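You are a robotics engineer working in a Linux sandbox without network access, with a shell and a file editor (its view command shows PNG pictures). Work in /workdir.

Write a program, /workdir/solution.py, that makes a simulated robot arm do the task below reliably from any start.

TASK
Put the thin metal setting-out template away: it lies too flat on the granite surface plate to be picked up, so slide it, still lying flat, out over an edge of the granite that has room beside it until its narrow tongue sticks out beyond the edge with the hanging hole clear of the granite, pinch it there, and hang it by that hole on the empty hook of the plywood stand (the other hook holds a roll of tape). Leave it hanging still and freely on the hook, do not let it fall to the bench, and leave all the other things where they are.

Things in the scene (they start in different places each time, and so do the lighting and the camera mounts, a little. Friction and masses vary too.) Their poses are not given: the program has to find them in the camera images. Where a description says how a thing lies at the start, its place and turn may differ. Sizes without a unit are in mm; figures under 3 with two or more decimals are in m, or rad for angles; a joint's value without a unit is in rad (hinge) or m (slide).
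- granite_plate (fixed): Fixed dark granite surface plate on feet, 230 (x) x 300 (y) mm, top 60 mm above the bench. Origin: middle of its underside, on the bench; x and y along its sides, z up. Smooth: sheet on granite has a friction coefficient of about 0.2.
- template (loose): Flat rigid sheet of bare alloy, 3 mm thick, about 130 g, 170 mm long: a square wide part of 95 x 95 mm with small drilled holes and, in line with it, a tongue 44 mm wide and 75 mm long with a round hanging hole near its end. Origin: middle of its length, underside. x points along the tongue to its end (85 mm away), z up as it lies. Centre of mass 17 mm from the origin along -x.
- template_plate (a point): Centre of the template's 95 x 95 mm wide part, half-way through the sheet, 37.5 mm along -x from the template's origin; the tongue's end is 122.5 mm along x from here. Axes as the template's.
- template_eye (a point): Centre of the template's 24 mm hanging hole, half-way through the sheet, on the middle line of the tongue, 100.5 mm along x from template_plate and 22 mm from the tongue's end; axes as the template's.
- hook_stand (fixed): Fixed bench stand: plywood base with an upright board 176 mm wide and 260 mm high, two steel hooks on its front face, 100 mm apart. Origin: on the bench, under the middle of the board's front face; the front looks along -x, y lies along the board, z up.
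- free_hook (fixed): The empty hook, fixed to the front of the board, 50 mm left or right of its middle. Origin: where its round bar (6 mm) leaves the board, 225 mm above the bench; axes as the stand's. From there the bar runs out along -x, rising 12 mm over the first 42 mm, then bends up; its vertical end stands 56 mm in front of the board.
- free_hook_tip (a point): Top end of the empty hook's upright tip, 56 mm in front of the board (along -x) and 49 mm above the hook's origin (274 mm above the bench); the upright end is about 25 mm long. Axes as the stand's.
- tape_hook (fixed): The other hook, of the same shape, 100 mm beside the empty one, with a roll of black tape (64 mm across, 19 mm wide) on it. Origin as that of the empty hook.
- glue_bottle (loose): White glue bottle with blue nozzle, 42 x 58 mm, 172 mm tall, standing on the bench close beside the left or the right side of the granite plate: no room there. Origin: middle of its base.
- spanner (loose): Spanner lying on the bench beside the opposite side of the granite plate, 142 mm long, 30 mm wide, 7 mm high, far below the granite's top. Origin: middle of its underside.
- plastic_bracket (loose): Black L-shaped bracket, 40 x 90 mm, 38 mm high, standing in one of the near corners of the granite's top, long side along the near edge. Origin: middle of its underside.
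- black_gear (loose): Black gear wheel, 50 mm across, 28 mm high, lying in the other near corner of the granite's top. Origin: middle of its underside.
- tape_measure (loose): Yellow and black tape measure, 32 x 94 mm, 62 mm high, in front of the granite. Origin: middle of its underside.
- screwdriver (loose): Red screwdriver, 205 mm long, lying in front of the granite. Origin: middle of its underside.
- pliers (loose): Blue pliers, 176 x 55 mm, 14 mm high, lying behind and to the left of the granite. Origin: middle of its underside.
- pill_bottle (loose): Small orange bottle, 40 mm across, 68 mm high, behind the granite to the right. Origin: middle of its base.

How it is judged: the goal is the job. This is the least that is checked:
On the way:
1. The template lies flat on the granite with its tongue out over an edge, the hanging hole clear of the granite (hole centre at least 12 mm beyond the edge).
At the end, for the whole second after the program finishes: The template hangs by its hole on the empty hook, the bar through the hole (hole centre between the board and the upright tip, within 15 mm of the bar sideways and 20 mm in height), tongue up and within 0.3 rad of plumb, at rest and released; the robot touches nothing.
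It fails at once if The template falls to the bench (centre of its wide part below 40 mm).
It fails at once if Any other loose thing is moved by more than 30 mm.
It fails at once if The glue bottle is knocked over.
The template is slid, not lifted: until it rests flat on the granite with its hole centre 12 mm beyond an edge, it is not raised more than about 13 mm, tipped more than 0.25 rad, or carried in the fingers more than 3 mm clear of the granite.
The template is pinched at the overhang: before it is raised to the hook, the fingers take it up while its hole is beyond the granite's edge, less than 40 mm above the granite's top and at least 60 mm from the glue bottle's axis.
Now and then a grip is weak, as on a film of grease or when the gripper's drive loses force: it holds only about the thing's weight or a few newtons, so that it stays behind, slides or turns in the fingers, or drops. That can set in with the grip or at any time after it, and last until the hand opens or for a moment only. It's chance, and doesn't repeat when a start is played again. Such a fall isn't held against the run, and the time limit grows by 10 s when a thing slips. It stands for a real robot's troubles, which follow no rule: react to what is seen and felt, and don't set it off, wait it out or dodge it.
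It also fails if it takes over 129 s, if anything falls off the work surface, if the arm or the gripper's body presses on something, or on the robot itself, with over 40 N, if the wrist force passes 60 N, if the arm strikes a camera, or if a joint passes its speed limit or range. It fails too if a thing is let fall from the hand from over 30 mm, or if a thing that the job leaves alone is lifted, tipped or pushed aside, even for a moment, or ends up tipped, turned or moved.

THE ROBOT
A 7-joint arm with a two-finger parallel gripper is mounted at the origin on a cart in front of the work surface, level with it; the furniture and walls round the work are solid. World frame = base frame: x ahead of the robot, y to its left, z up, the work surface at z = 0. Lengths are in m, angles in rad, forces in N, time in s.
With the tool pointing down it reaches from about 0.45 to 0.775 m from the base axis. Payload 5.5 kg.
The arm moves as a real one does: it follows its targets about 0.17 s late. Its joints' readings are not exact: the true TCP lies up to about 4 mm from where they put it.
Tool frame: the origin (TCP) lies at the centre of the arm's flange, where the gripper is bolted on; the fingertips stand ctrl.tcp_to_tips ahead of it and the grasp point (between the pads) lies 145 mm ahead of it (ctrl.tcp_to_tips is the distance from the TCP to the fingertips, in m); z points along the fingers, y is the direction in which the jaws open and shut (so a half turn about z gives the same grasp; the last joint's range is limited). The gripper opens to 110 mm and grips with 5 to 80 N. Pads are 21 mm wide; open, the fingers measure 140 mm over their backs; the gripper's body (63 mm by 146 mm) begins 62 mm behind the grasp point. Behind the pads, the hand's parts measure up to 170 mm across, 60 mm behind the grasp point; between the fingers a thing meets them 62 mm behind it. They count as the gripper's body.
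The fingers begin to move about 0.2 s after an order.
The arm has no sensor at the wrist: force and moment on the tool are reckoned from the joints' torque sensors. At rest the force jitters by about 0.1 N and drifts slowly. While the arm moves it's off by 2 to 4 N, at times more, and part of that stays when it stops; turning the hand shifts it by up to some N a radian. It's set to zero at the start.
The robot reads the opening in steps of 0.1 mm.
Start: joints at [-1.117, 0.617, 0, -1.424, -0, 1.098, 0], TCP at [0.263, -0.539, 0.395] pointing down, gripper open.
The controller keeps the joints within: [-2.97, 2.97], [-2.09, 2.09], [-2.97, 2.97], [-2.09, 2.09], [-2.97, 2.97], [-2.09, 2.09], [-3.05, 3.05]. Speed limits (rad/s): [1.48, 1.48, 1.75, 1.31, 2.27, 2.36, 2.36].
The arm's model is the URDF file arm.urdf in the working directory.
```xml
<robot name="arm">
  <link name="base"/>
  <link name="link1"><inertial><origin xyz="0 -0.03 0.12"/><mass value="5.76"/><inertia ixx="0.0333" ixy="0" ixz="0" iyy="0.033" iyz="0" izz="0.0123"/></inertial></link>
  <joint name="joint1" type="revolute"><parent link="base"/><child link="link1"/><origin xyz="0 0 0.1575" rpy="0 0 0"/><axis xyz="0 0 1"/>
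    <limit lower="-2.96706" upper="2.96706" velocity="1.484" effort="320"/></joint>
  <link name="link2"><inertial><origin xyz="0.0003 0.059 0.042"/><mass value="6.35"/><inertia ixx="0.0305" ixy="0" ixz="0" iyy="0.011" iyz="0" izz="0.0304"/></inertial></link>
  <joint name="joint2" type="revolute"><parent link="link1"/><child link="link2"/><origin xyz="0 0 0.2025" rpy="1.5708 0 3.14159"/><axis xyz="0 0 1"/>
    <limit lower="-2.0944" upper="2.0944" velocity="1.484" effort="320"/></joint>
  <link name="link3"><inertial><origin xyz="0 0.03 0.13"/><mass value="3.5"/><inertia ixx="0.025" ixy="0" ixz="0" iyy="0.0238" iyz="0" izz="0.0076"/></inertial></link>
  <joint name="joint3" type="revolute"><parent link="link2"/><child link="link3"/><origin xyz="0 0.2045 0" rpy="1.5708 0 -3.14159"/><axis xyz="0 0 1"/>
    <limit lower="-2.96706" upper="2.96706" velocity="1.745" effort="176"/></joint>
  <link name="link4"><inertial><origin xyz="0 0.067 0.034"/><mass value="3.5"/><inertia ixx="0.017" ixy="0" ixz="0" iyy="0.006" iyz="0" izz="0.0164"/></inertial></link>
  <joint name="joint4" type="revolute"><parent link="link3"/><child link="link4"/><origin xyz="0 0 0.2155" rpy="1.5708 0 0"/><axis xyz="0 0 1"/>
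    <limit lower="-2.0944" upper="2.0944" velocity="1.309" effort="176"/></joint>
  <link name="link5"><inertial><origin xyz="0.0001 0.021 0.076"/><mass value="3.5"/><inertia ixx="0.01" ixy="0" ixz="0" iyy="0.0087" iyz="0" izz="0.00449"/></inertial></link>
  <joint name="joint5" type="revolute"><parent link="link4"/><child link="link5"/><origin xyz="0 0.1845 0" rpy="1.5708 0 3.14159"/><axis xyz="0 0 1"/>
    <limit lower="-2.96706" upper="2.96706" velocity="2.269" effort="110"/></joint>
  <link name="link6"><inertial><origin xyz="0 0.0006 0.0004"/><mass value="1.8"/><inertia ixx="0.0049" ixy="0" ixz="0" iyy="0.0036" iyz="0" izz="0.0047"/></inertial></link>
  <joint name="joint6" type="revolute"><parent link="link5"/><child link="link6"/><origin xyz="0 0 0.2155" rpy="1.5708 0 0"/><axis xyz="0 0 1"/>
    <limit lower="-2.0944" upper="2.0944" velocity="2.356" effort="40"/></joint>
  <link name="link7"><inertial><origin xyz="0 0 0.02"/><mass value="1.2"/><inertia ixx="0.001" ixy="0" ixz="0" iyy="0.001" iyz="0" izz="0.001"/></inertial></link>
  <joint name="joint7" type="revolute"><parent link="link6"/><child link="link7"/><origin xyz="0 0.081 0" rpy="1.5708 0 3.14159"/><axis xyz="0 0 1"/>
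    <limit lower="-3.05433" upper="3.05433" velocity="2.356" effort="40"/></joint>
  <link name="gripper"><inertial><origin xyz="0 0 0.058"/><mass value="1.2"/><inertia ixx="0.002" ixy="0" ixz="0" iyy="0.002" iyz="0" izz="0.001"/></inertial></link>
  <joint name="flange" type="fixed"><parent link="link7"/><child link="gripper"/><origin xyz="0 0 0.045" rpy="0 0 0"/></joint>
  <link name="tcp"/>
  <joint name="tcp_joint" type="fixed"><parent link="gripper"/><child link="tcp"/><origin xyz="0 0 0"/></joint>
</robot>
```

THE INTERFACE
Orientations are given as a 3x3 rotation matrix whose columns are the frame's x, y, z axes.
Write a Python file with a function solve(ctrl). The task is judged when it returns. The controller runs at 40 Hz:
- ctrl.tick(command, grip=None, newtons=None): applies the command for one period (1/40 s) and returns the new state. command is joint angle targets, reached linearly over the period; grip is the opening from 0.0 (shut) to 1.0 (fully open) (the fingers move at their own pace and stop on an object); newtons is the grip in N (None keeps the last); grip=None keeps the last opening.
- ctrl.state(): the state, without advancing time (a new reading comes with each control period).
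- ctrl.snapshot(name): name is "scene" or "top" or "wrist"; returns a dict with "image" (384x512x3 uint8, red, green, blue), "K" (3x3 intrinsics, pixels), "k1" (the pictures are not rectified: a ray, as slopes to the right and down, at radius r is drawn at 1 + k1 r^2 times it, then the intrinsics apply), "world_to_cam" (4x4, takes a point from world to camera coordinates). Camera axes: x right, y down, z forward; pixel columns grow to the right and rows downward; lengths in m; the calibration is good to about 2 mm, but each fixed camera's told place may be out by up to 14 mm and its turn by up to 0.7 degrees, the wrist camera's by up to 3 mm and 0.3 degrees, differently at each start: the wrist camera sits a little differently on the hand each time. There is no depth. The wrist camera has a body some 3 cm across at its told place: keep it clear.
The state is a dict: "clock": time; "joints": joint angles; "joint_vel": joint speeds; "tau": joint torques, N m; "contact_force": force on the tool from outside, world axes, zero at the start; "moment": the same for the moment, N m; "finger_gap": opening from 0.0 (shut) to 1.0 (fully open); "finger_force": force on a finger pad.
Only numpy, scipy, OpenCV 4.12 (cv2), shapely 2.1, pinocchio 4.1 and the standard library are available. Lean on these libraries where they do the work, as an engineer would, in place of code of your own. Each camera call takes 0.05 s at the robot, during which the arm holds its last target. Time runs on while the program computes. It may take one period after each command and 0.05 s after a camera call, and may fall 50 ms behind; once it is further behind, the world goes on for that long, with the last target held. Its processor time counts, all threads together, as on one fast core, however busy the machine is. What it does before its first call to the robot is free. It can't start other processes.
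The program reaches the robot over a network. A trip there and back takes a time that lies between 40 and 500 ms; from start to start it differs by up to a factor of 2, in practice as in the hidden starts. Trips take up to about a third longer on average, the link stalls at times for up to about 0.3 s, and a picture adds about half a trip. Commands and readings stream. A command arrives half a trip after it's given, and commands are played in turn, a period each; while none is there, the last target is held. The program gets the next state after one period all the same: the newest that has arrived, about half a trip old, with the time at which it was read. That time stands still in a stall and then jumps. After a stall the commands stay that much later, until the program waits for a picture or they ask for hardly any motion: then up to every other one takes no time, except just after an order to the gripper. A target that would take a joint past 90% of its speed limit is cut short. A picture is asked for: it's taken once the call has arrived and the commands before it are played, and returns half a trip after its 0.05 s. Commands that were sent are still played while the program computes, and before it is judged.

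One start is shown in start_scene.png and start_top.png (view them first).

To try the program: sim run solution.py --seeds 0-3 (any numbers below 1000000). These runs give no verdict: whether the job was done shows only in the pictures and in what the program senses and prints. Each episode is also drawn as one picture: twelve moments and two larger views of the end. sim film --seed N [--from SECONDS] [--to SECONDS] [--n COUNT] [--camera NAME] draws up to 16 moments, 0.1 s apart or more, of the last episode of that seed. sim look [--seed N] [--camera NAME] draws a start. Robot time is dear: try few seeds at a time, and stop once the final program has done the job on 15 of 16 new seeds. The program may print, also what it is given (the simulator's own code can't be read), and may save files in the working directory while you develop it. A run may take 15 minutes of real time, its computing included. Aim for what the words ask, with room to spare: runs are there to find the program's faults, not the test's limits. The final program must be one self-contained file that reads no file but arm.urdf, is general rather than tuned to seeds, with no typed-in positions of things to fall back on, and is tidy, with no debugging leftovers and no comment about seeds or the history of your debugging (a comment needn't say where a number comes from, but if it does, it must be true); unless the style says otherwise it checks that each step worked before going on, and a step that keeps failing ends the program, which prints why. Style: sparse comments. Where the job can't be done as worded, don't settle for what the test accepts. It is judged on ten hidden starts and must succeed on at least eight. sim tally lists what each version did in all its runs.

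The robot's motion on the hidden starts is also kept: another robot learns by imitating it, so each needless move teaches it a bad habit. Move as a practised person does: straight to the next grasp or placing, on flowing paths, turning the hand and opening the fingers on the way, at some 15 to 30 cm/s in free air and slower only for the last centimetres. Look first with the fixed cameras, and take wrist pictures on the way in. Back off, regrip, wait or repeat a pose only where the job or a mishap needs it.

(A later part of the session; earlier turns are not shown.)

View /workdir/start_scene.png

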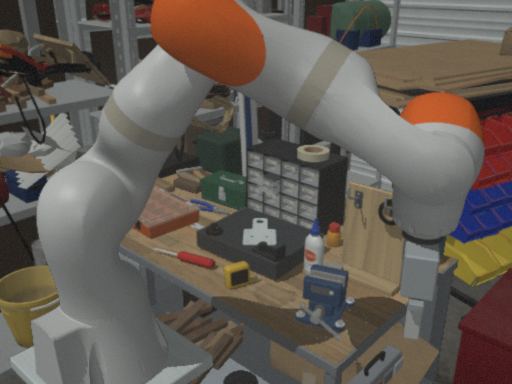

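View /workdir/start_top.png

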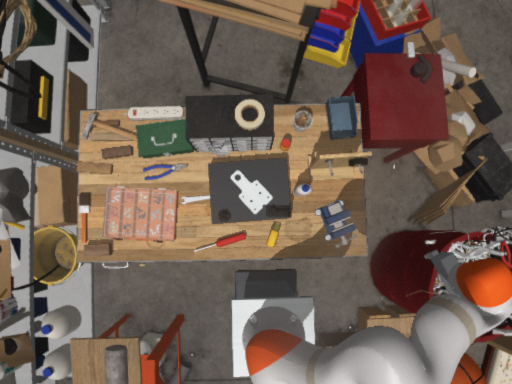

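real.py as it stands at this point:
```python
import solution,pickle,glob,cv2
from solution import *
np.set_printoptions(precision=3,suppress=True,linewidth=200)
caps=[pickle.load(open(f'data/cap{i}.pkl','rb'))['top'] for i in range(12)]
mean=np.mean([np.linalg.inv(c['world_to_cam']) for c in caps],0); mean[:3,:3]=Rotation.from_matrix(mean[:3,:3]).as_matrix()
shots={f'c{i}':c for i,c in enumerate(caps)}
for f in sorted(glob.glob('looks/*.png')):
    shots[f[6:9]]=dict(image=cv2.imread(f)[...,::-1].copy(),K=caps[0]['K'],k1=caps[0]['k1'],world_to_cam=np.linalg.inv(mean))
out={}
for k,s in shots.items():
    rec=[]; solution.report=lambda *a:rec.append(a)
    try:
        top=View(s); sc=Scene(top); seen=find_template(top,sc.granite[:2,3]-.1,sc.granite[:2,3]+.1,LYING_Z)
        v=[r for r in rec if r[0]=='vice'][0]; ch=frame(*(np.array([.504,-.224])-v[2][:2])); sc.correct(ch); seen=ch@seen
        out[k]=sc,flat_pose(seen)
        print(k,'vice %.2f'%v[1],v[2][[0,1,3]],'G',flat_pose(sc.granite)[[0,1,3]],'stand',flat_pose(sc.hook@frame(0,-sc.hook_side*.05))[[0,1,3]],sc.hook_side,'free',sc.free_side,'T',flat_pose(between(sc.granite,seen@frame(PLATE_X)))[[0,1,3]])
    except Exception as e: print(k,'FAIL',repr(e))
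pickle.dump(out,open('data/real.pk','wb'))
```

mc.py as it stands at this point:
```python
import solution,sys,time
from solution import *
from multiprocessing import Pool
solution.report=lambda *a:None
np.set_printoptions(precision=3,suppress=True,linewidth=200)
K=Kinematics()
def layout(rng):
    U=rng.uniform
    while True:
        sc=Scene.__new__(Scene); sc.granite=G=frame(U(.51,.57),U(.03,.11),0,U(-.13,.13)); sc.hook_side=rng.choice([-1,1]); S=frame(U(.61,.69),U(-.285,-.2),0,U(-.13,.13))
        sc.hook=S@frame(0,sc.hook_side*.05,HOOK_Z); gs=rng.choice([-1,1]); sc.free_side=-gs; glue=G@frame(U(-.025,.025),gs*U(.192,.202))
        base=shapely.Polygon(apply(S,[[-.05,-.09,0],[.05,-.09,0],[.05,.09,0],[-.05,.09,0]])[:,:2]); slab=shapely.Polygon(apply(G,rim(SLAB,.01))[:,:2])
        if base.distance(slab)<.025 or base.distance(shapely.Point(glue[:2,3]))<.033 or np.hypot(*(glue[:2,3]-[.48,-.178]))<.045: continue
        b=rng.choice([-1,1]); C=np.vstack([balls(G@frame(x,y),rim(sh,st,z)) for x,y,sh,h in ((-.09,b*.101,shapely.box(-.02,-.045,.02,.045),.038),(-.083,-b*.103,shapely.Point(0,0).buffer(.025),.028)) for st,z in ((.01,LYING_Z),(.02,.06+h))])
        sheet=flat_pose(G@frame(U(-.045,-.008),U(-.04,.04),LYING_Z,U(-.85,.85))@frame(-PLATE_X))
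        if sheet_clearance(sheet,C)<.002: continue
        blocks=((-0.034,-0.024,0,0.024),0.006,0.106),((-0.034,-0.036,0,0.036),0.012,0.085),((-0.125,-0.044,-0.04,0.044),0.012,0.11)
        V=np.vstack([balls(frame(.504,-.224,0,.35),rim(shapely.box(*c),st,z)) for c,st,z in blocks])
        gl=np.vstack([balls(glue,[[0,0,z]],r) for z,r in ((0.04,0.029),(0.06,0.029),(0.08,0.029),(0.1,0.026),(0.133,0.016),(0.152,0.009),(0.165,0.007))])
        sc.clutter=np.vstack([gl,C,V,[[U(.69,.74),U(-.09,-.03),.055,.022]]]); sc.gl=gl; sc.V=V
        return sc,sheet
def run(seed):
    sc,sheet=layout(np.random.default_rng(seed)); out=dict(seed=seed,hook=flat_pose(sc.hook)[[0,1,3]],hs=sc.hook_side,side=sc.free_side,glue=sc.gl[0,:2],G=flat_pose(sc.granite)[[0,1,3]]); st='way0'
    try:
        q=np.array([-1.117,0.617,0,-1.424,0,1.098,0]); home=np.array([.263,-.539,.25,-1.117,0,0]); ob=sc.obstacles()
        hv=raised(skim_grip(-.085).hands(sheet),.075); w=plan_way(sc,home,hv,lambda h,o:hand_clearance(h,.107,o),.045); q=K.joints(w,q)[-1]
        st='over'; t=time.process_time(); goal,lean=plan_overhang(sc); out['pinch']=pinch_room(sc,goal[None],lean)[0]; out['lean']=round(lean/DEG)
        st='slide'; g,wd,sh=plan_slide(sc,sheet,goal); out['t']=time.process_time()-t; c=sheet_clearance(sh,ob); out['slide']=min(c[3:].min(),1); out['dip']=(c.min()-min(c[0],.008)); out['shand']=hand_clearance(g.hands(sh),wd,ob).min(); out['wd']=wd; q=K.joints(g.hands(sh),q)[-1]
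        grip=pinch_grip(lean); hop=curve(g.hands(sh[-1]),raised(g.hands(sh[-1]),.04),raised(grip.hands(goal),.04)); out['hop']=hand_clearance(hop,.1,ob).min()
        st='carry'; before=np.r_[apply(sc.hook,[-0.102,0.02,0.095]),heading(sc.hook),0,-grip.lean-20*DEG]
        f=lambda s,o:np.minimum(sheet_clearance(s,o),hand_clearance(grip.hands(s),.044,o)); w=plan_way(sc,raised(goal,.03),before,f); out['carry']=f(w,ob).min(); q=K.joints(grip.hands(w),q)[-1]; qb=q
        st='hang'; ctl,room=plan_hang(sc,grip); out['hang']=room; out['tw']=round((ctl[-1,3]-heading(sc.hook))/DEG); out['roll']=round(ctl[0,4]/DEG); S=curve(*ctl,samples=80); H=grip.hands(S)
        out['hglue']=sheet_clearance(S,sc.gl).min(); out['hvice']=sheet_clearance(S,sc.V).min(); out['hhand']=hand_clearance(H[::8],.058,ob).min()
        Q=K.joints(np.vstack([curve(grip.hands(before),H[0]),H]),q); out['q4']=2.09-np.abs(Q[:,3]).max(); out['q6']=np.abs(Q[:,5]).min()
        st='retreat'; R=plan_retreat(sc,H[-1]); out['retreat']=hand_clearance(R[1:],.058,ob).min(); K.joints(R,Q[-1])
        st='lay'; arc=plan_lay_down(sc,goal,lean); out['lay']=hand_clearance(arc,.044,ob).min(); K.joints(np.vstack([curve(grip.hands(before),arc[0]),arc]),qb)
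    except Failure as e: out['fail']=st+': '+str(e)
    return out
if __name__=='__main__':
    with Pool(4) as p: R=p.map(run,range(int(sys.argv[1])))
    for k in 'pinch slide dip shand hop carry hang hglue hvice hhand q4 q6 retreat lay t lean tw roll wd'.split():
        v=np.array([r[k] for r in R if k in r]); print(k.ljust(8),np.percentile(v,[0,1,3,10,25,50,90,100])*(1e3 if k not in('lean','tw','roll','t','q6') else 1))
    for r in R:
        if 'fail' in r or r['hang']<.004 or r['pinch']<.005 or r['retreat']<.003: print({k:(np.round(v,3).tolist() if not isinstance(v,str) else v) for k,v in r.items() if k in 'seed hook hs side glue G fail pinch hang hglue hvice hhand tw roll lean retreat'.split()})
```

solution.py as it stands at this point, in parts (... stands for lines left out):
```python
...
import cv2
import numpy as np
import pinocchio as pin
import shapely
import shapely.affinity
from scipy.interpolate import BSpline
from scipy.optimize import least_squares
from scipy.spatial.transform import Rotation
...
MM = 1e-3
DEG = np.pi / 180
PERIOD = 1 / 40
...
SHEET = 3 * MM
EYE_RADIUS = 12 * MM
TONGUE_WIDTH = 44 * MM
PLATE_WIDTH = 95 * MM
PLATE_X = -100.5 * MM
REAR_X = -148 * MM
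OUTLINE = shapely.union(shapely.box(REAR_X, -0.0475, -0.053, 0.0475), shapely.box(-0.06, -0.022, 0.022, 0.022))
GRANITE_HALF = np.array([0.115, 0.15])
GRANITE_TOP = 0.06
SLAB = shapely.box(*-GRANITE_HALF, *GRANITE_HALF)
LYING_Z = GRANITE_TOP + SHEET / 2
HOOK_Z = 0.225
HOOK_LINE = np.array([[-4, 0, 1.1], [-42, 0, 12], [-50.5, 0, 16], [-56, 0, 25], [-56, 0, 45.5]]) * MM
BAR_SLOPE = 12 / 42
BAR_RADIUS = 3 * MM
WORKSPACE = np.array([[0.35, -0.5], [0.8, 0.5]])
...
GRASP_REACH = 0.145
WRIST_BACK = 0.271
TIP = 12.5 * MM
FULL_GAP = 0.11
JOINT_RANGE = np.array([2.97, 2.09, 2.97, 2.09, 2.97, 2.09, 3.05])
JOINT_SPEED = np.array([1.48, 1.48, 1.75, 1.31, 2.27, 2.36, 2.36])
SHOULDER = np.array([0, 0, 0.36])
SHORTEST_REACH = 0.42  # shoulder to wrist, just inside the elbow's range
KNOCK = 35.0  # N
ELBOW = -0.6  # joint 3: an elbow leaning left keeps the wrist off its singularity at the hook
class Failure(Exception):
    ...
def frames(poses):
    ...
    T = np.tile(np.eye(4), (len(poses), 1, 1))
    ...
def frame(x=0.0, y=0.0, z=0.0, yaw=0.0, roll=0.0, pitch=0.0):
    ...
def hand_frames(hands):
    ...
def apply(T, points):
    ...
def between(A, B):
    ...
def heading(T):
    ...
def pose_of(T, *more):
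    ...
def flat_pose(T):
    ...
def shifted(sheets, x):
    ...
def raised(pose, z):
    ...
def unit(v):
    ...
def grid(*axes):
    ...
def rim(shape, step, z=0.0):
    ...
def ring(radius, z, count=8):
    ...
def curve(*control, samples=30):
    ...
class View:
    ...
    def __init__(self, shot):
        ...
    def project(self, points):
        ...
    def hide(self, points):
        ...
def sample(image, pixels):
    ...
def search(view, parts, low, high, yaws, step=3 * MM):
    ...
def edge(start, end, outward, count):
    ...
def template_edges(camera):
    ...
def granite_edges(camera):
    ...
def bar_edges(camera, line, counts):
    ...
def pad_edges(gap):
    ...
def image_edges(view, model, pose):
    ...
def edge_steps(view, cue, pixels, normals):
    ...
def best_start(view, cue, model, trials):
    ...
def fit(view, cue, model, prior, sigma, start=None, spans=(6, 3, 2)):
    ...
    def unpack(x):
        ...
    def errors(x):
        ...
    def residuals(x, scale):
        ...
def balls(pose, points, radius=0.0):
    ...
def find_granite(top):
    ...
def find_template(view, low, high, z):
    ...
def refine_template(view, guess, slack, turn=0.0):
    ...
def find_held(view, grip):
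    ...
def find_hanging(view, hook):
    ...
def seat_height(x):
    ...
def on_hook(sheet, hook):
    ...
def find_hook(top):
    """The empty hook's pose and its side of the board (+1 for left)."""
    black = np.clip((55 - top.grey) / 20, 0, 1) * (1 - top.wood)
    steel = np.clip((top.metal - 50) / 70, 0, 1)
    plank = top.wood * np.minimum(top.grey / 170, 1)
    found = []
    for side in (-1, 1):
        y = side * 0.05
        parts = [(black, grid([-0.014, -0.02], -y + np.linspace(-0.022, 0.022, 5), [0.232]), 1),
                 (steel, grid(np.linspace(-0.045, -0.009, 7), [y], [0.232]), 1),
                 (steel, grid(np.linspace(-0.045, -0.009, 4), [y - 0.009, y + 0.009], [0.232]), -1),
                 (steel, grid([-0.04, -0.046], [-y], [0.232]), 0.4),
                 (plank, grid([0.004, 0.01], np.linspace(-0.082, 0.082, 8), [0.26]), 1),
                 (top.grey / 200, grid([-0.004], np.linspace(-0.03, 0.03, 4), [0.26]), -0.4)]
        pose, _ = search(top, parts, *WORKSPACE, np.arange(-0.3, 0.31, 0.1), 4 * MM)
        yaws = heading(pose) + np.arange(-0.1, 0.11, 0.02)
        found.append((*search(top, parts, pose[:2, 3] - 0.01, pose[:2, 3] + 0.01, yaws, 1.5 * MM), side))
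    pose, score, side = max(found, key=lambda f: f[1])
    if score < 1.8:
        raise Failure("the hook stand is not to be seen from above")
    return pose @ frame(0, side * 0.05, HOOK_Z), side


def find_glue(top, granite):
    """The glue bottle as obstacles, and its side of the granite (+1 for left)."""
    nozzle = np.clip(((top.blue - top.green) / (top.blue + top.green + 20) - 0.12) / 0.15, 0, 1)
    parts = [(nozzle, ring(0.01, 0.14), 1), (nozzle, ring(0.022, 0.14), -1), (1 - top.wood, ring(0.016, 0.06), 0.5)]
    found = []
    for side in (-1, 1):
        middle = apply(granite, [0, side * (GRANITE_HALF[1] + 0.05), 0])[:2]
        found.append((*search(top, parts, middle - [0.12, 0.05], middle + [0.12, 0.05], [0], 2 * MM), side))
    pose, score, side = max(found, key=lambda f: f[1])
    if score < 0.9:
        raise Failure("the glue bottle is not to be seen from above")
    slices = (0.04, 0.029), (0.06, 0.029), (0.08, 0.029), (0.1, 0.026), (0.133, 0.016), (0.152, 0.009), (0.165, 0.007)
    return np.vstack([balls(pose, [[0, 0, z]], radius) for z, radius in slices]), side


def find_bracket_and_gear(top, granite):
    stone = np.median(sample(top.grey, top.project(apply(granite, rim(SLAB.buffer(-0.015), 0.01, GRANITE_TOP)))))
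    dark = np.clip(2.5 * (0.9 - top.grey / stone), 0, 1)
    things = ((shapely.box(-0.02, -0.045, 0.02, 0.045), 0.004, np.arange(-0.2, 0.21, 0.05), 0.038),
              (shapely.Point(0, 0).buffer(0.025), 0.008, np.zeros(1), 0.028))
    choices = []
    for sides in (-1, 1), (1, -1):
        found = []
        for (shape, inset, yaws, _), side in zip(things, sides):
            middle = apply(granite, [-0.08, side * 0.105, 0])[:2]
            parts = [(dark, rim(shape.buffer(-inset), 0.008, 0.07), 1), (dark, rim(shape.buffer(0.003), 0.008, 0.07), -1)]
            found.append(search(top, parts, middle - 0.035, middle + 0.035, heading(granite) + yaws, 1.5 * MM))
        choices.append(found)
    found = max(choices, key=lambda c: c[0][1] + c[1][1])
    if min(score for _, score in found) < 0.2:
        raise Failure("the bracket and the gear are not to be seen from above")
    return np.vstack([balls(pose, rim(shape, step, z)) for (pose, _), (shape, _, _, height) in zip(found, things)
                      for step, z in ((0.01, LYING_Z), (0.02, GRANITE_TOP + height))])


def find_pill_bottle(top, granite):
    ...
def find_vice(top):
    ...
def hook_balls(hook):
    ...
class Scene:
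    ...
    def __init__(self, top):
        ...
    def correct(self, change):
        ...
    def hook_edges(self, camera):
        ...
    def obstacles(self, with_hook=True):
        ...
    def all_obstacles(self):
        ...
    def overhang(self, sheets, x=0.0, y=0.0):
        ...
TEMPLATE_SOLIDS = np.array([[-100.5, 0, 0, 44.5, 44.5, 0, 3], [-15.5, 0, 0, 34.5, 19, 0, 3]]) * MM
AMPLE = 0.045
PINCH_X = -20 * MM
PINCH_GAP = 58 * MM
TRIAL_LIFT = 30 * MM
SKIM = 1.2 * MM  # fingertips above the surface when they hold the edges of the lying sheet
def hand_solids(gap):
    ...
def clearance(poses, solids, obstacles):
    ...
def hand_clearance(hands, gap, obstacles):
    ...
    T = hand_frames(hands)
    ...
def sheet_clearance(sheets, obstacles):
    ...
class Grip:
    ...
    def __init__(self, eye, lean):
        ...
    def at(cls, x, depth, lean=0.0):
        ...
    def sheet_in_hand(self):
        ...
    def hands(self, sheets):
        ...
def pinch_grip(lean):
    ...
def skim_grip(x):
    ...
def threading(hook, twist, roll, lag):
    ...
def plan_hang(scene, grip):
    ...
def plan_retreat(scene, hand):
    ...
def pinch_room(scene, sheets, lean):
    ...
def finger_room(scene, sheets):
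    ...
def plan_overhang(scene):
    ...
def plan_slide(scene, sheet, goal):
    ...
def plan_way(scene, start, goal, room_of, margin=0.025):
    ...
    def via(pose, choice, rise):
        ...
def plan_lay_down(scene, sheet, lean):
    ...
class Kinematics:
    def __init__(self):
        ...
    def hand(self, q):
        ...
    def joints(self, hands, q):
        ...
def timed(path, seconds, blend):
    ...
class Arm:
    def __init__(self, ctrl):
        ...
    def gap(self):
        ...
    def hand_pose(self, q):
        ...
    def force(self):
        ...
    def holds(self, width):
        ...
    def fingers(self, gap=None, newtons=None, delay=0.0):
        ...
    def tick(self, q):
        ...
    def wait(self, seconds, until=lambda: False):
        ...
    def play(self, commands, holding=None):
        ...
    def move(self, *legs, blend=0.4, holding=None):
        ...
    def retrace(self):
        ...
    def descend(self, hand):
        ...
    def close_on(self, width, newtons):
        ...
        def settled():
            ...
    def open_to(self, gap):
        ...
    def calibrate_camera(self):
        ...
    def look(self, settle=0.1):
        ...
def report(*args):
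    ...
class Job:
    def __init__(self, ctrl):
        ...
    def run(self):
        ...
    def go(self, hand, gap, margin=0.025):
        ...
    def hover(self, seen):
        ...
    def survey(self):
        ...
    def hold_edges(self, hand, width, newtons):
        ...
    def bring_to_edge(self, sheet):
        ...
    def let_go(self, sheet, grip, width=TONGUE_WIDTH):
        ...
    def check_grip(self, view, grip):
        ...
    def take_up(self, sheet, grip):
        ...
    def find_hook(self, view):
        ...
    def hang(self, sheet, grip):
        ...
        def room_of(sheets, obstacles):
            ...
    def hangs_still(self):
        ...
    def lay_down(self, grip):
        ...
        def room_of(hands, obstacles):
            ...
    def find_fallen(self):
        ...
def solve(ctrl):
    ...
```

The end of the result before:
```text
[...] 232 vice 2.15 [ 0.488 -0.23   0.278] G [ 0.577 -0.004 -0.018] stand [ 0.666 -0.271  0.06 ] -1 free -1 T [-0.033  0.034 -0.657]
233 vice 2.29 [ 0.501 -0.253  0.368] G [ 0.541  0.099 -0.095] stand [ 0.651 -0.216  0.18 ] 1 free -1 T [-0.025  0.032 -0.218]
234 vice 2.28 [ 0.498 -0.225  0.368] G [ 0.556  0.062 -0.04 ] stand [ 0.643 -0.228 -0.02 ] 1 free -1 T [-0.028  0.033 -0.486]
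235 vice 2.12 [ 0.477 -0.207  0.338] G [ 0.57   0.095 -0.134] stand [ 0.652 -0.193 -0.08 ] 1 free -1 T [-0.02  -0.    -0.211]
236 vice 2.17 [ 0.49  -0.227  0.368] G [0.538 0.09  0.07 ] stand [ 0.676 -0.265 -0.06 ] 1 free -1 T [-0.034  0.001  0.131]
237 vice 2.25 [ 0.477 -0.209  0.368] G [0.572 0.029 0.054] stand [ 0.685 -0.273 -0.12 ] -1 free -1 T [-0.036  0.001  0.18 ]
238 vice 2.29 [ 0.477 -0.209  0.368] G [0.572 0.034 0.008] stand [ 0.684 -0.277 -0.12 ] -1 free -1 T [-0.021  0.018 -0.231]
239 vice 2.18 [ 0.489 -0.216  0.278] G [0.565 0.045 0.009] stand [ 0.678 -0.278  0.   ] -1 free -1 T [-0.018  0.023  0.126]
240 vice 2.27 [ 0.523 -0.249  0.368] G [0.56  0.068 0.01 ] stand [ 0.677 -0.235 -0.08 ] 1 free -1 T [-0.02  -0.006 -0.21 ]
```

```bash
cd /workdir && python -c "
import cv2,numpy as np
ims=[cv2.resize(cv2.imread(f'looks/{s}.png')[70:250,140:400],None,fx=3,fy=3,interpolation=cv2.INTER_CUBIC) for s in (212,226,215,232)]
cv2.imwrite('m.png',np.vstack([np.hstack(ims[:2]),np.hstack(ims[2:])]))"
```

View /workdir/m.png

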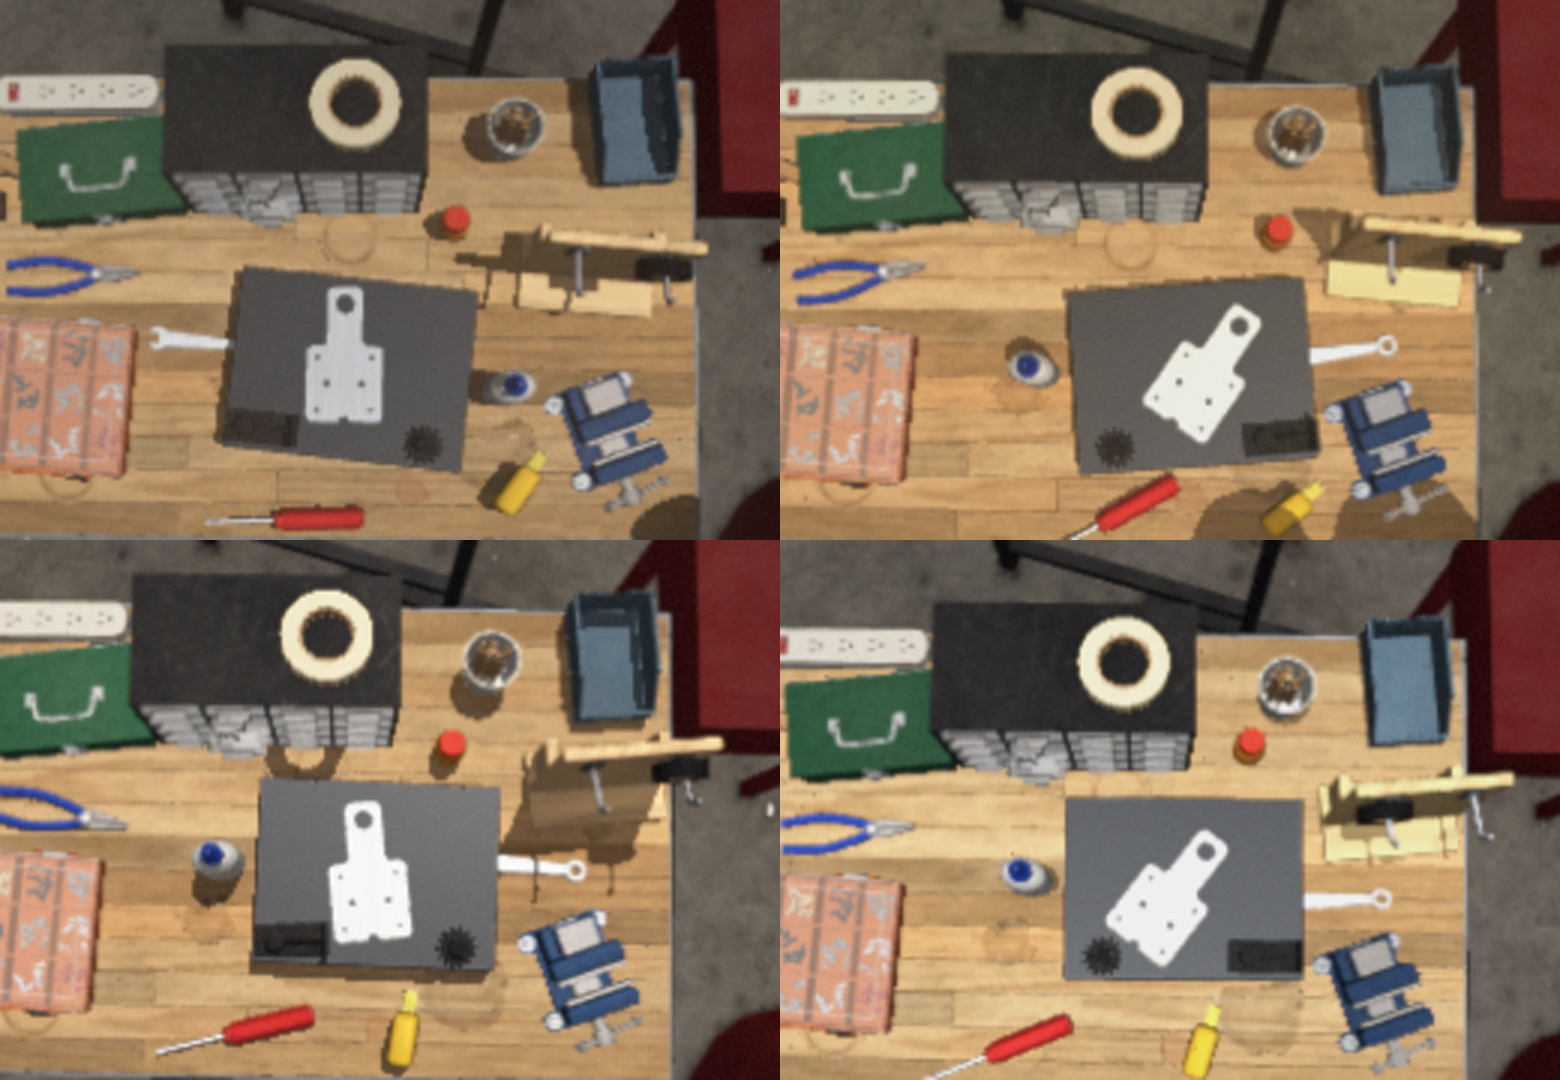

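```bash
cd /workdir && cat > t16.py <<'EOF'
import solution,pickle,glob,cv2
from solution import *
np.set_printoptions(precision=2,suppress=True,linewidth=200)
caps=[pickle.load(open(f'data/cap{i}.pkl','rb'))['top'] for i in range(12)]
mean=np.mean([np.linalg.inv(c['world_to_cam']) for c in caps],0); mean[:3,:3]=Rotation.from_matrix(mean[:3,:3]).as_matrix()
shots={f'c{i}':c for i,c in enumerate(caps)}
for f in sorted(glob.glob('looks/*.png')):
    shots[f[6:9]]=dict(image=cv2.imread(f)[...,::-1].copy(),K=caps[0]['K'],k1=caps[0]['k1'],world_to_cam=np.linalg.inv(mean))
if __name__=='__main__':
  solution.report=lambda *a:None
  S=solution.search; sc=[]
  def rec(*a,**k):
    r=S(*a,**k); sc.append(r[1]); return r
  solution.search=rec
  rows=[]
  for k,s in shots.items():
    top=View(s); sc.clear(); G=find_granite(top); g=sc[0]; sc.clear(); find_hook(top); h=sorted([sc[1],sc[3]]); sc.clear()
    try: find_glue(top,G)
    except Failure: pass
    gl=sorted(sc); sc.clear(); find_bracket_and_gear(top,G); b=sorted([sc[:2],sc[2:]],key=sum); sc.clear(); find_pill_bottle(top,G); p=sc[0]; sc.clear()
    t=find_template(top,G[:2,3]-.1,G[:2,3]+.1,LYING_Z); 
    rows.append([g,*h,*gl,*b[0],*b[1],p,sc[0]])
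  rows=np.array(rows); print('granite hookbad hook gluebad glue br_bad gear_bad br gear pill templ'); print(np.percentile(rows,[0,5,50,95,100],axis=0)); print('hook margin',np.sort(rows[:,2]-rows[:,1])[:5], 'corner margin',np.sort(rows[:,7]+rows[:,8]-rows[:,5]-rows[:,6])[:5]); print(np.sort(rows[:,4]))
EOF
python t16.py
```

```text
granite hookbad hook gluebad glue br_bad gear_bad br gear pill templ
[[1.78 1.46 1.91 0.32 0.87 0.09 0.49 0.54 0.23 0.57 0.39]
 [1.82 1.52 1.99 0.33 0.96 0.19 0.52 0.57 0.53 0.85 0.42]
 [1.93 1.86 2.91 0.38 1.22 0.28 0.66 0.77 0.79 0.95 0.54]
 [1.98 2.15 3.15 0.66 1.3  0.33 0.73 0.92 0.95 1.   0.65]
 [1.99 2.44 3.18 0.73 1.34 0.35 0.74 0.92 0.96 1.   0.66]]
hook margin [0.23 0.35 0.38 0.39 0.49] corner margin [0.11 0.24 0.36 0.37 0.38]
[0.87 0.9  0.96 0.96 0.98 0.98 1.03 1.04 1.04 1.04 1.09 1.1  1.1  1.11 1.13 1.13 1.16 1.17 1.17 1.18 1.2  1.2  1.2  1.21 1.21 1.21 1.22 1.23 1.23 1.23 1.23 1.24 1.24 1.24 1.25 1.25 1.26 1.27 1.28
 1.28 1.28 1.28 1.28 1.28 1.29 1.29 1.29 1.29 1.29 1.29 1.32 1.34 1.34]
```

```bash
cd /workdir && python - <<'EOF'
import re
s=open('solution.py').read()
old="""    nozzle = np.clip(((top.blue - top.green) / (top.blue + top.green + 20) - 0.12) / 0.15, 0, 1)
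    parts = [(nozzle, ring(0.01, 0.14), 1), (nozzle, ring(0.022, 0.14), -1), (1 - top.wood, ring(0.016, 0.06), 0.5)]
"""
new="""    nozzle = np.clip(((top.blue - top.green) / (top.blue + top.green + 20) - 0.12) / 0.15, 0, 1)
    parts = [(nozzle, ring(0.005, 0.14), 0.6), (nozzle, ring(0.01, 0.14), 0.4), (nozzle, ring(0.022, 0.14, 16), -1.5),
             (1 - top.wood, ring(0.016, 0.06), 0.5)]
"""
assert old in s
open('solution.py','w').write(s.replace(old,new))
EOF
python t16.py
cat > t17.py <<'EOF'
from t16 import *
solution.report=lambda *a:None
S=solution.search; sc=[]
def rec(*a,**k):
    r=S(*a,**k); sc.append(r[1]); return r
solution.search=rec
L=[]
for k,s in shots.items():
    top=View(s); G=find_granite(top); sc.clear(); find_hook(top); h=max(sc[1],sc[3]); sc.clear(); find_bracket_and_gear(top,G); b=min(max([sc[:2],sc[2:]],key=sum)); L.append((k,h,b))
ks=[l[0] for l in sorted(L,key=lambda l:l[1])[:4]]+[l[0] for l in sorted(L,key=lambda l:l[2])[:2]]; print(ks,sorted(l[1] for l in L)[:8])
ims=[]
for k in ks:
    top=View(shots[k]); scn=Scene(top); im=cv2.resize(shots[k]['image'],None,fx=3,fy=3,interpolation=cv2.INTER_CUBIC)
    for u in (top.project(np.vstack([scn.clutter[:,:3],hook_balls(scn.hook)[:,:3],apply(scn.hook,grid([0],-scn.hook_side*.05+np.linspace(-.088,.088,9),[.035]))]))+.5)*3-.5: cv2.circle(im,tuple(u.round().astype(int)),1,(255,0,255),-1)
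    ims.append(im[330:750,570:1200])
cv2.imwrite('m.png',np.vstack([np.hstack(ims[i:i+2]) for i in (0,2,4)])[...,::-1])
EOF
python t17.py
```

View /workdir/m.png

```text
granite hookbad hook gluebad glue br_bad gear_bad br gear pill templ
[[1.78 1.46 1.91 0.32 1.04 0.09 0.49 0.54 0.23 0.57 0.39]
 [1.82 1.52 1.99 0.33 1.15 0.19 0.52 0.57 0.53 0.85 0.42]
 [1.93 1.86 2.91 0.38 1.39 0.28 0.66 0.77 0.79 0.95 0.54]
 [1.98 2.15 3.15 0.65 1.42 0.33 0.73 0.92 0.95 1.   0.65]
 [1.99 2.44 3.18 0.75 1.43 0.35 0.74 0.92 0.96 1.   0.66]]
hook margin [0.23 0.35 0.38 0.39 0.49] corner margin [0.11 0.24 0.36 0.37 0.38]
[1.04 1.12 1.13 1.17 1.19 1.19 1.24 1.25 1.27 1.29 1.3  1.3  1.32 1.32 1.33 1.34 1.35 1.36 1.36 1.37 1.37 1.38 1.38 1.38 1.38 1.39 1.39 1.39 1.39 1.39 1.39 1.39 1.4  1.4  1.4  1.4  1.4  1.41 1.41
 1.41 1.41 1.41 1.41 1.41 1.41 1.41 1.41 1.42 1.42 1.42 1.43 1.43 1.43]
['222', '224', '231', '226', '234', '233'] [np.float32(1.9140997), np.float32(1.965054), np.float32(1.9774424), np.float32(2.0005858), np.float32(2.0128813), np.float32(2.1494894), np.float32(2.1872833), np.float32(2.2785137)]
```

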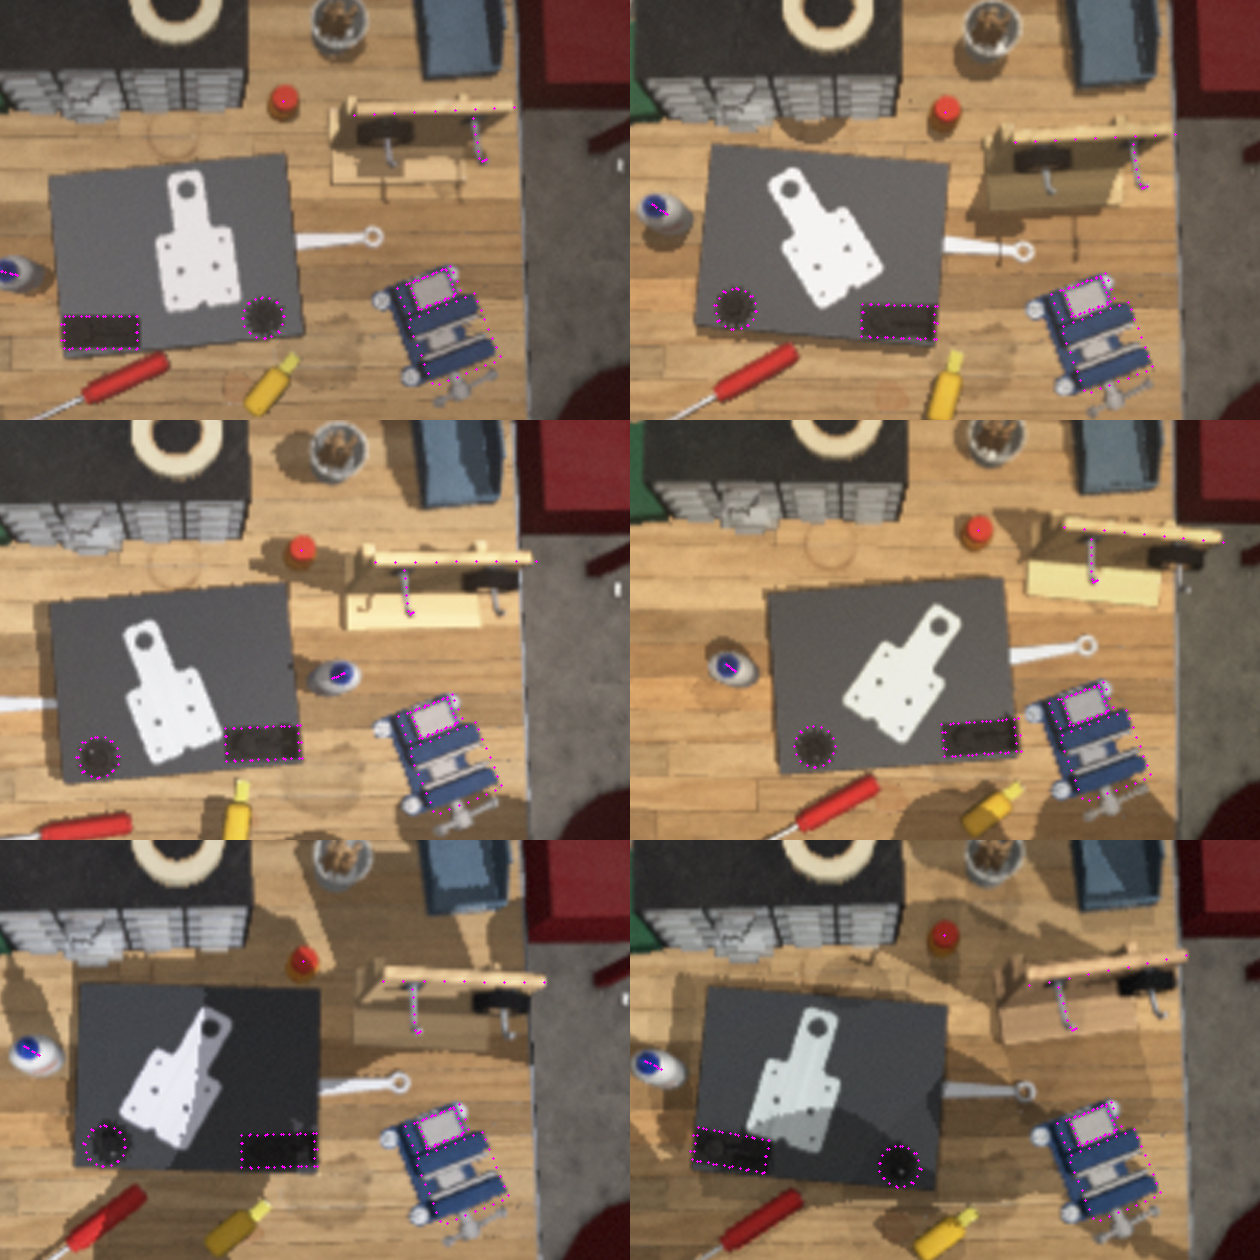

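```bash
cd /workdir && sed -i 's/if score < 1.8:/if score < 1.5:/; s/if score < 0.9:/if score < 0.8:/; s/for _, score in found) < 0.2:/for _, score in found) < 0.1:/' solution.py && python real.py | grep -c FAIL; python - <<'EOF'
s=open('mc.py').read()
s=s.replace("def run(seed):\n    sc,sheet=layout(np.random.default_rng(seed));","""import pickle,copy
REAL=pickle.load(open('data/real.pk','rb')); KEYS=list(REAL)
def real(seed):
    sc,sheet=copy.deepcopy(REAL[KEYS[seed%len(KEYS)]]); sc.gl=sc.clutter[:7]; sc.V=sc.clutter[-80:]
    if seed>=len(KEYS):
        rng=np.random.default_rng(seed); sc.hook=sc.hook@frame(0,-sc.hook_side*.05); sc.hook_side=rng.choice([-1,1]); sc.hook=sc.hook@frame(rng.uniform(-.012,.012),sc.hook_side*.05+rng.uniform(-.012,.012),0,rng.uniform(-.05,.05))
    return sc,sheet
def run(seed):
    sc,sheet=real(seed) if 'r' in sys.argv else layout(np.random.default_rng(seed));""")
open('mc.py','w').write(s)
EOF
OMP_NUM_THREADS=1 OPENBLAS_NUM_THREADS=1 python mc.py 265 r
```

```text
0
pinch    [ 0.953  2.026  5.52  10.474 17.119 22.915 45.    45.   ]
slide    [ 5.705  7.279  7.652 10.999 14.277 15.991 21.749 34.643]
dip      [-2.295  0.     0.     0.     0.     4.772  9.85  15.876]
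shand    [ 4.995 10.011 12.21  14.816 17.712 22.685 29.822 32.546]
hop      [-15.52   -9.125  -5.038  -0.363   8.501  16.478  29.648  31.478]
carry    [-0.581  2.511  5.313 10.512 17.255 23.587 39.893 45.   ]
hang     [ 5.222  7.592  9.298 10.372 11.551 13.339 14.957 15.808]
hglue    [ 5.483  8.153  8.911 21.151 45.    45.    45.    45.   ]
hvice    [ 2.929  6.881  8.259 12.325 18.811 28.839 43.109 45.   ]
hhand    [ 7.626  9.301 10.032 11.001 12.848 14.564 15.056 16.987]
q4       [ 22.319  23.183  24.166  28.392  39.459 102.65  283.603 367.66 ]
q6       [0.134 0.182 0.238 0.435 0.567 0.632 0.769 0.855]
retreat  [-1000.    -1000.       10.429    13.625    15.549    17.519    18.426    19.371]
lay      [-21.938 -11.552  -5.759   4.498  11.429  18.997  45.     45.   ]
t        [0.059 0.062 0.063 0.065 0.067 0.072 0.211 0.338]
lean     [ 0.  0.  0.  0.  0. 20. 20. 20.]
tw       [-4.  0.  0.  0.  0.  0. 16. 24.]
roll     [-20. -20. -20.   0.   0.   0.   0.  10.]
wd       [44. 44. 95. 95. 95. 95. 95. 95.]
{'seed': 4, 'hook': [0.631, -0.162, 0.0], 'hs': 1, 'side': -1, 'glue': [0.584, 0.284], 'G': [0.54, 0.093, -0.111], 'pinch': 0.020999999716877937, 'lean': 0, 'hang': 0.012000000104308128, 'tw': 16, 'roll': 10, 'hglue': 0.04500000178813934, 'hvice': 0.012000000104308128, 'hhand': 0.013000000268220901, 'retreat': -1.0, 'fail': 'retreat: a joint would leave its range: [-0.13  0.85 -0.6  -2.09  2.29  1.47 -2.63]'}
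{'seed': 25, 'hook': [0.644, -0.294, -0.08], 'hs': -1, 'side': -1, 'glue': [0.575, 0.26], 'G': [0.563, 0.062, -0.011], 'pinch': 0.004000000189989805, 'lean': 20, 'hang': 0.013000000268220901, 'tw': 0, 'roll': 0, 'hglue': 0.04500000178813934, 'hvice': 0.014000000432133675, 'hhand': 0.014999999664723873, 'retreat': 0.017999999225139618}
{'seed': 44, 'hook': [0.669, -0.32, 0.06], 'hs': -1, 'side': -1, 'glue': [0.594, 0.192], 'G': [0.577, -0.004, -0.018], 'fail': "over: there is no room for the hand beside the granite's free edge"}
{'seed': 56, 'hook': [0.633, -0.239, 0.142], 'hs': -1, 'side': -1, 'glue': [0.593, 0.308], 'G': [0.562, 0.108, -0.072], 'fail': "over: there is no room for the hand beside the granite's free edge"}
{'seed': 74, 'hook': [0.623, -0.231, 0.037], 'hs': -1, 'side': -1, 'glue': [0.582, 0.314], 'G': [0.548, 0.115, -0.091], 'pinch': 0.0010000000474974513, 'lean': 20, 'hang': 0.008999999612569809, 'tw': 20, 'roll': -20, 'hglue': 0.04500000178813934, 'hvice': 0.00800000037997961, 'hhand': 0.008999999612569809, 'retreat': 0.012000000104308128}
{'seed': 79, 'hook': [0.628, -0.253, -0.146], 'hs': -1, 'side': -1, 'glue': [0.56, 0.292], 'G': [0.562, 0.092, -0.051], 'pinch': 0.004000000189989805, 'lean': 20, 'hang': 0.00800000037997961, 'tw': 8, 'roll': 0, 'hglue': 0.04500000178813934, 'hvice': 0.006000000052154064, 'hhand': 0.014000000432133675, 'retreat': 0.01600000075995922}
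{'seed': 97, 'hook': [0.668, -0.32, 0.108], 'hs': -1, 'side': -1, 'glue': [0.594, 0.192], 'G': [0.577, -0.004, -0.018], 'fail': "over: there is no room for the hand beside the granite's free edge"}
{'seed': 110, 'hook': [0.631, -0.157, 0.0], 'hs': 1, 'side': -1, 'glue': [0.584, 0.284], 'G': [0.54, 0.093, -0.111], 'pinch': 0.01899999938905239, 'lean': 0, 'hang': 0.012000000104308128, 'tw': 16, 'roll': 10, 'hglue': 0.04500000178813934, 'hvice': 0.014000000432133675, 'hhand': 0.013000000268220901, 'retreat': -1.0, 'fail': 'retreat: a joint would leave its range: [-0.12  0.89 -0.6  -2.09  2.34  1.54 -2.65]'}
{'seed': 127, 'hook': [0.614, -0.14, 0.061], 'hs': 1, 'side': -1, 'glue': [0.582, 0.314], 'G': [0.548, 0.115, -0.091], 'pinch': 0.013000000268220901, 'lean': 0, 'hang': 0.010999999940395355, 'tw': 20, 'roll': 10, 'hglue': 0.04500000178813934, 'hvice': 0.010999999940395355, 'hhand': 0.010999999940395355, 'retreat': -1.0}
{'seed': 156, 'hook': [0.677, -0.235, -0.163], 'hs': 1, 'side': -1, 'glue': [0.586, 0.236], 'G': [0.572, 0.034, 0.008], 'pinch': 0.02500000037252903, 'lean': 0, 'hang': 0.01600000075995922, 'tw': 0, 'roll': 0, 'hglue': 0.04500000178813934, 'hvice': 0.028999999165534973, 'hhand': 0.01600000075995922, 'fail': 'hang: a joint would leave its range: [ 0.05  1.01 -0.6  -2.01  2.97  1.35 -2.61]'}
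{'seed': 176, 'hook': [0.637, -0.272, 0.017], 'hs': -1, 'side': -1, 'glue': [0.57, 0.28], 'G': [0.559, 0.078, -0.078], 'pinch': 0.004000000189989805, 'lean': 20, 'hang': 0.009999999776482582, 'tw': 0, 'roll': 0, 'hglue': 0.04500000178813934, 'hvice': 0.00800000037997961, 'hhand': 0.014999999664723873, 'retreat': 0.017999999225139618}
{'seed': 190, 'hook': [0.651, -0.311, -0.085], 'hs': -1, 'side': -1, 'glue': [0.56, 0.229], 'G': [0.566, 0.035, 0.08], 'fail': "over: there is no room for the hand beside the granite's free edge"}
{'seed': 203, 'hook': [0.666, -0.331, 0.033], 'hs': -1, 'side': -1, 'glue': [0.594, 0.192], 'G': [0.577, -0.004, -0.018], 'pinch': 0.0020000000949949026, 'lean': 20, 'fail': 'slide: there is no clear way to slide the template to the edge'}
{'seed': 208, 'hook': [0.695, -0.23, -0.115], 'hs': 1, 'side': -1, 'glue': [0.578, 0.231], 'G': [0.572, 0.029, 0.054], 'pinch': 0.02199999988079071, 'lean': 0, 'hang': 0.01600000075995922, 'tw': 0, 'roll': 0, 'hglue': 0.04500000178813934, 'hvice': 0.041999999433755875, 'hhand': 0.01600000075995922, 'fail': 'hang: a joint would leave its range: [ 0.04  1.06 -0.6  -1.94  2.97  1.39 -2.6 ]'}
{'seed': 209, 'hook': [0.693, -0.223, -0.169], 'hs': 1, 'side': -1, 'glue': [0.586, 0.236], 'G': [0.572, 0.034, 0.008], 'pinch': 0.02199999988079071, 'lean': 0, 'hang': 0.01600000075995922, 'tw': 0, 'roll': 0, 'hglue': 0.04500000178813934, 'hvice': 0.039000000804662704, 'hhand': 0.01600000075995922, 'fail': 'hang: a joint would leave its range: [ 0.09  0.97 -0.6  -2.    2.97  1.25 -2.61]'}
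{'seed': 215, 'hook': [0.622, -0.139, 0.155], 'hs': 1, 'side': -1, 'glue': [0.593, 0.308], 'G': [0.562, 0.108, -0.072], 'pinch': 0.0010000000474974513, 'lean': 20, 'hang': 0.010999999940395355, 'tw': 12, 'roll': 0, 'hglue': 0.04500000178813934, 'hvice': 0.01600000075995922, 'hhand': 0.010999999940395355, 'retreat': 0.014000000432133675}
{'seed': 238, 'hook': [0.657, -0.154, -0.091], 'hs': 1, 'side': -1, 'glue': [0.56, 0.292], 'G': [0.562, 0.092, -0.051], 'pinch': 0.014999999664723873, 'lean': 0, 'hang': 0.012000000104308128, 'tw': 16, 'roll': 10, 'hglue': 0.04500000178813934, 'hvice': 0.03099999949336052, 'hhand': 0.013000000268220901, 'retreat': -1.0, 'fail': 'retreat: a joint would leave its range: [-0.02  0.83 -0.6  -2.09  2.45  1.36 -2.6 ]'}
{'seed': 256, 'hook': [0.681, -0.308, 0.057], 'hs': -1, 'side': -1, 'glue': [0.594, 0.192], 'G': [0.577, -0.004, -0.018], 'pinch': 0.0020000000949949026, 'lean': 20, 'fail': 'slide: there is no clear way to slide the template to the edge'}
{'seed': 262, 'hook': [0.693, -0.218, -0.09], 'hs': 1, 'side': -1, 'glue': [0.586, 0.236], 'G': [0.572, 0.034, 0.008], 'pinch': 0.02199999988079071, 'lean': 0, 'hang': 0.01600000075995922, 'tw': 0, 'roll': 0, 'hglue': 0.04500000178813934, 'hvice': 0.04100000113248825, 'hhand': 0.01600000075995922, 'fail': 'hang: a joint would leave its range: [ 0.05  1.07 -0.6  -1.95  2.97  1.43 -2.6 ]'}
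```

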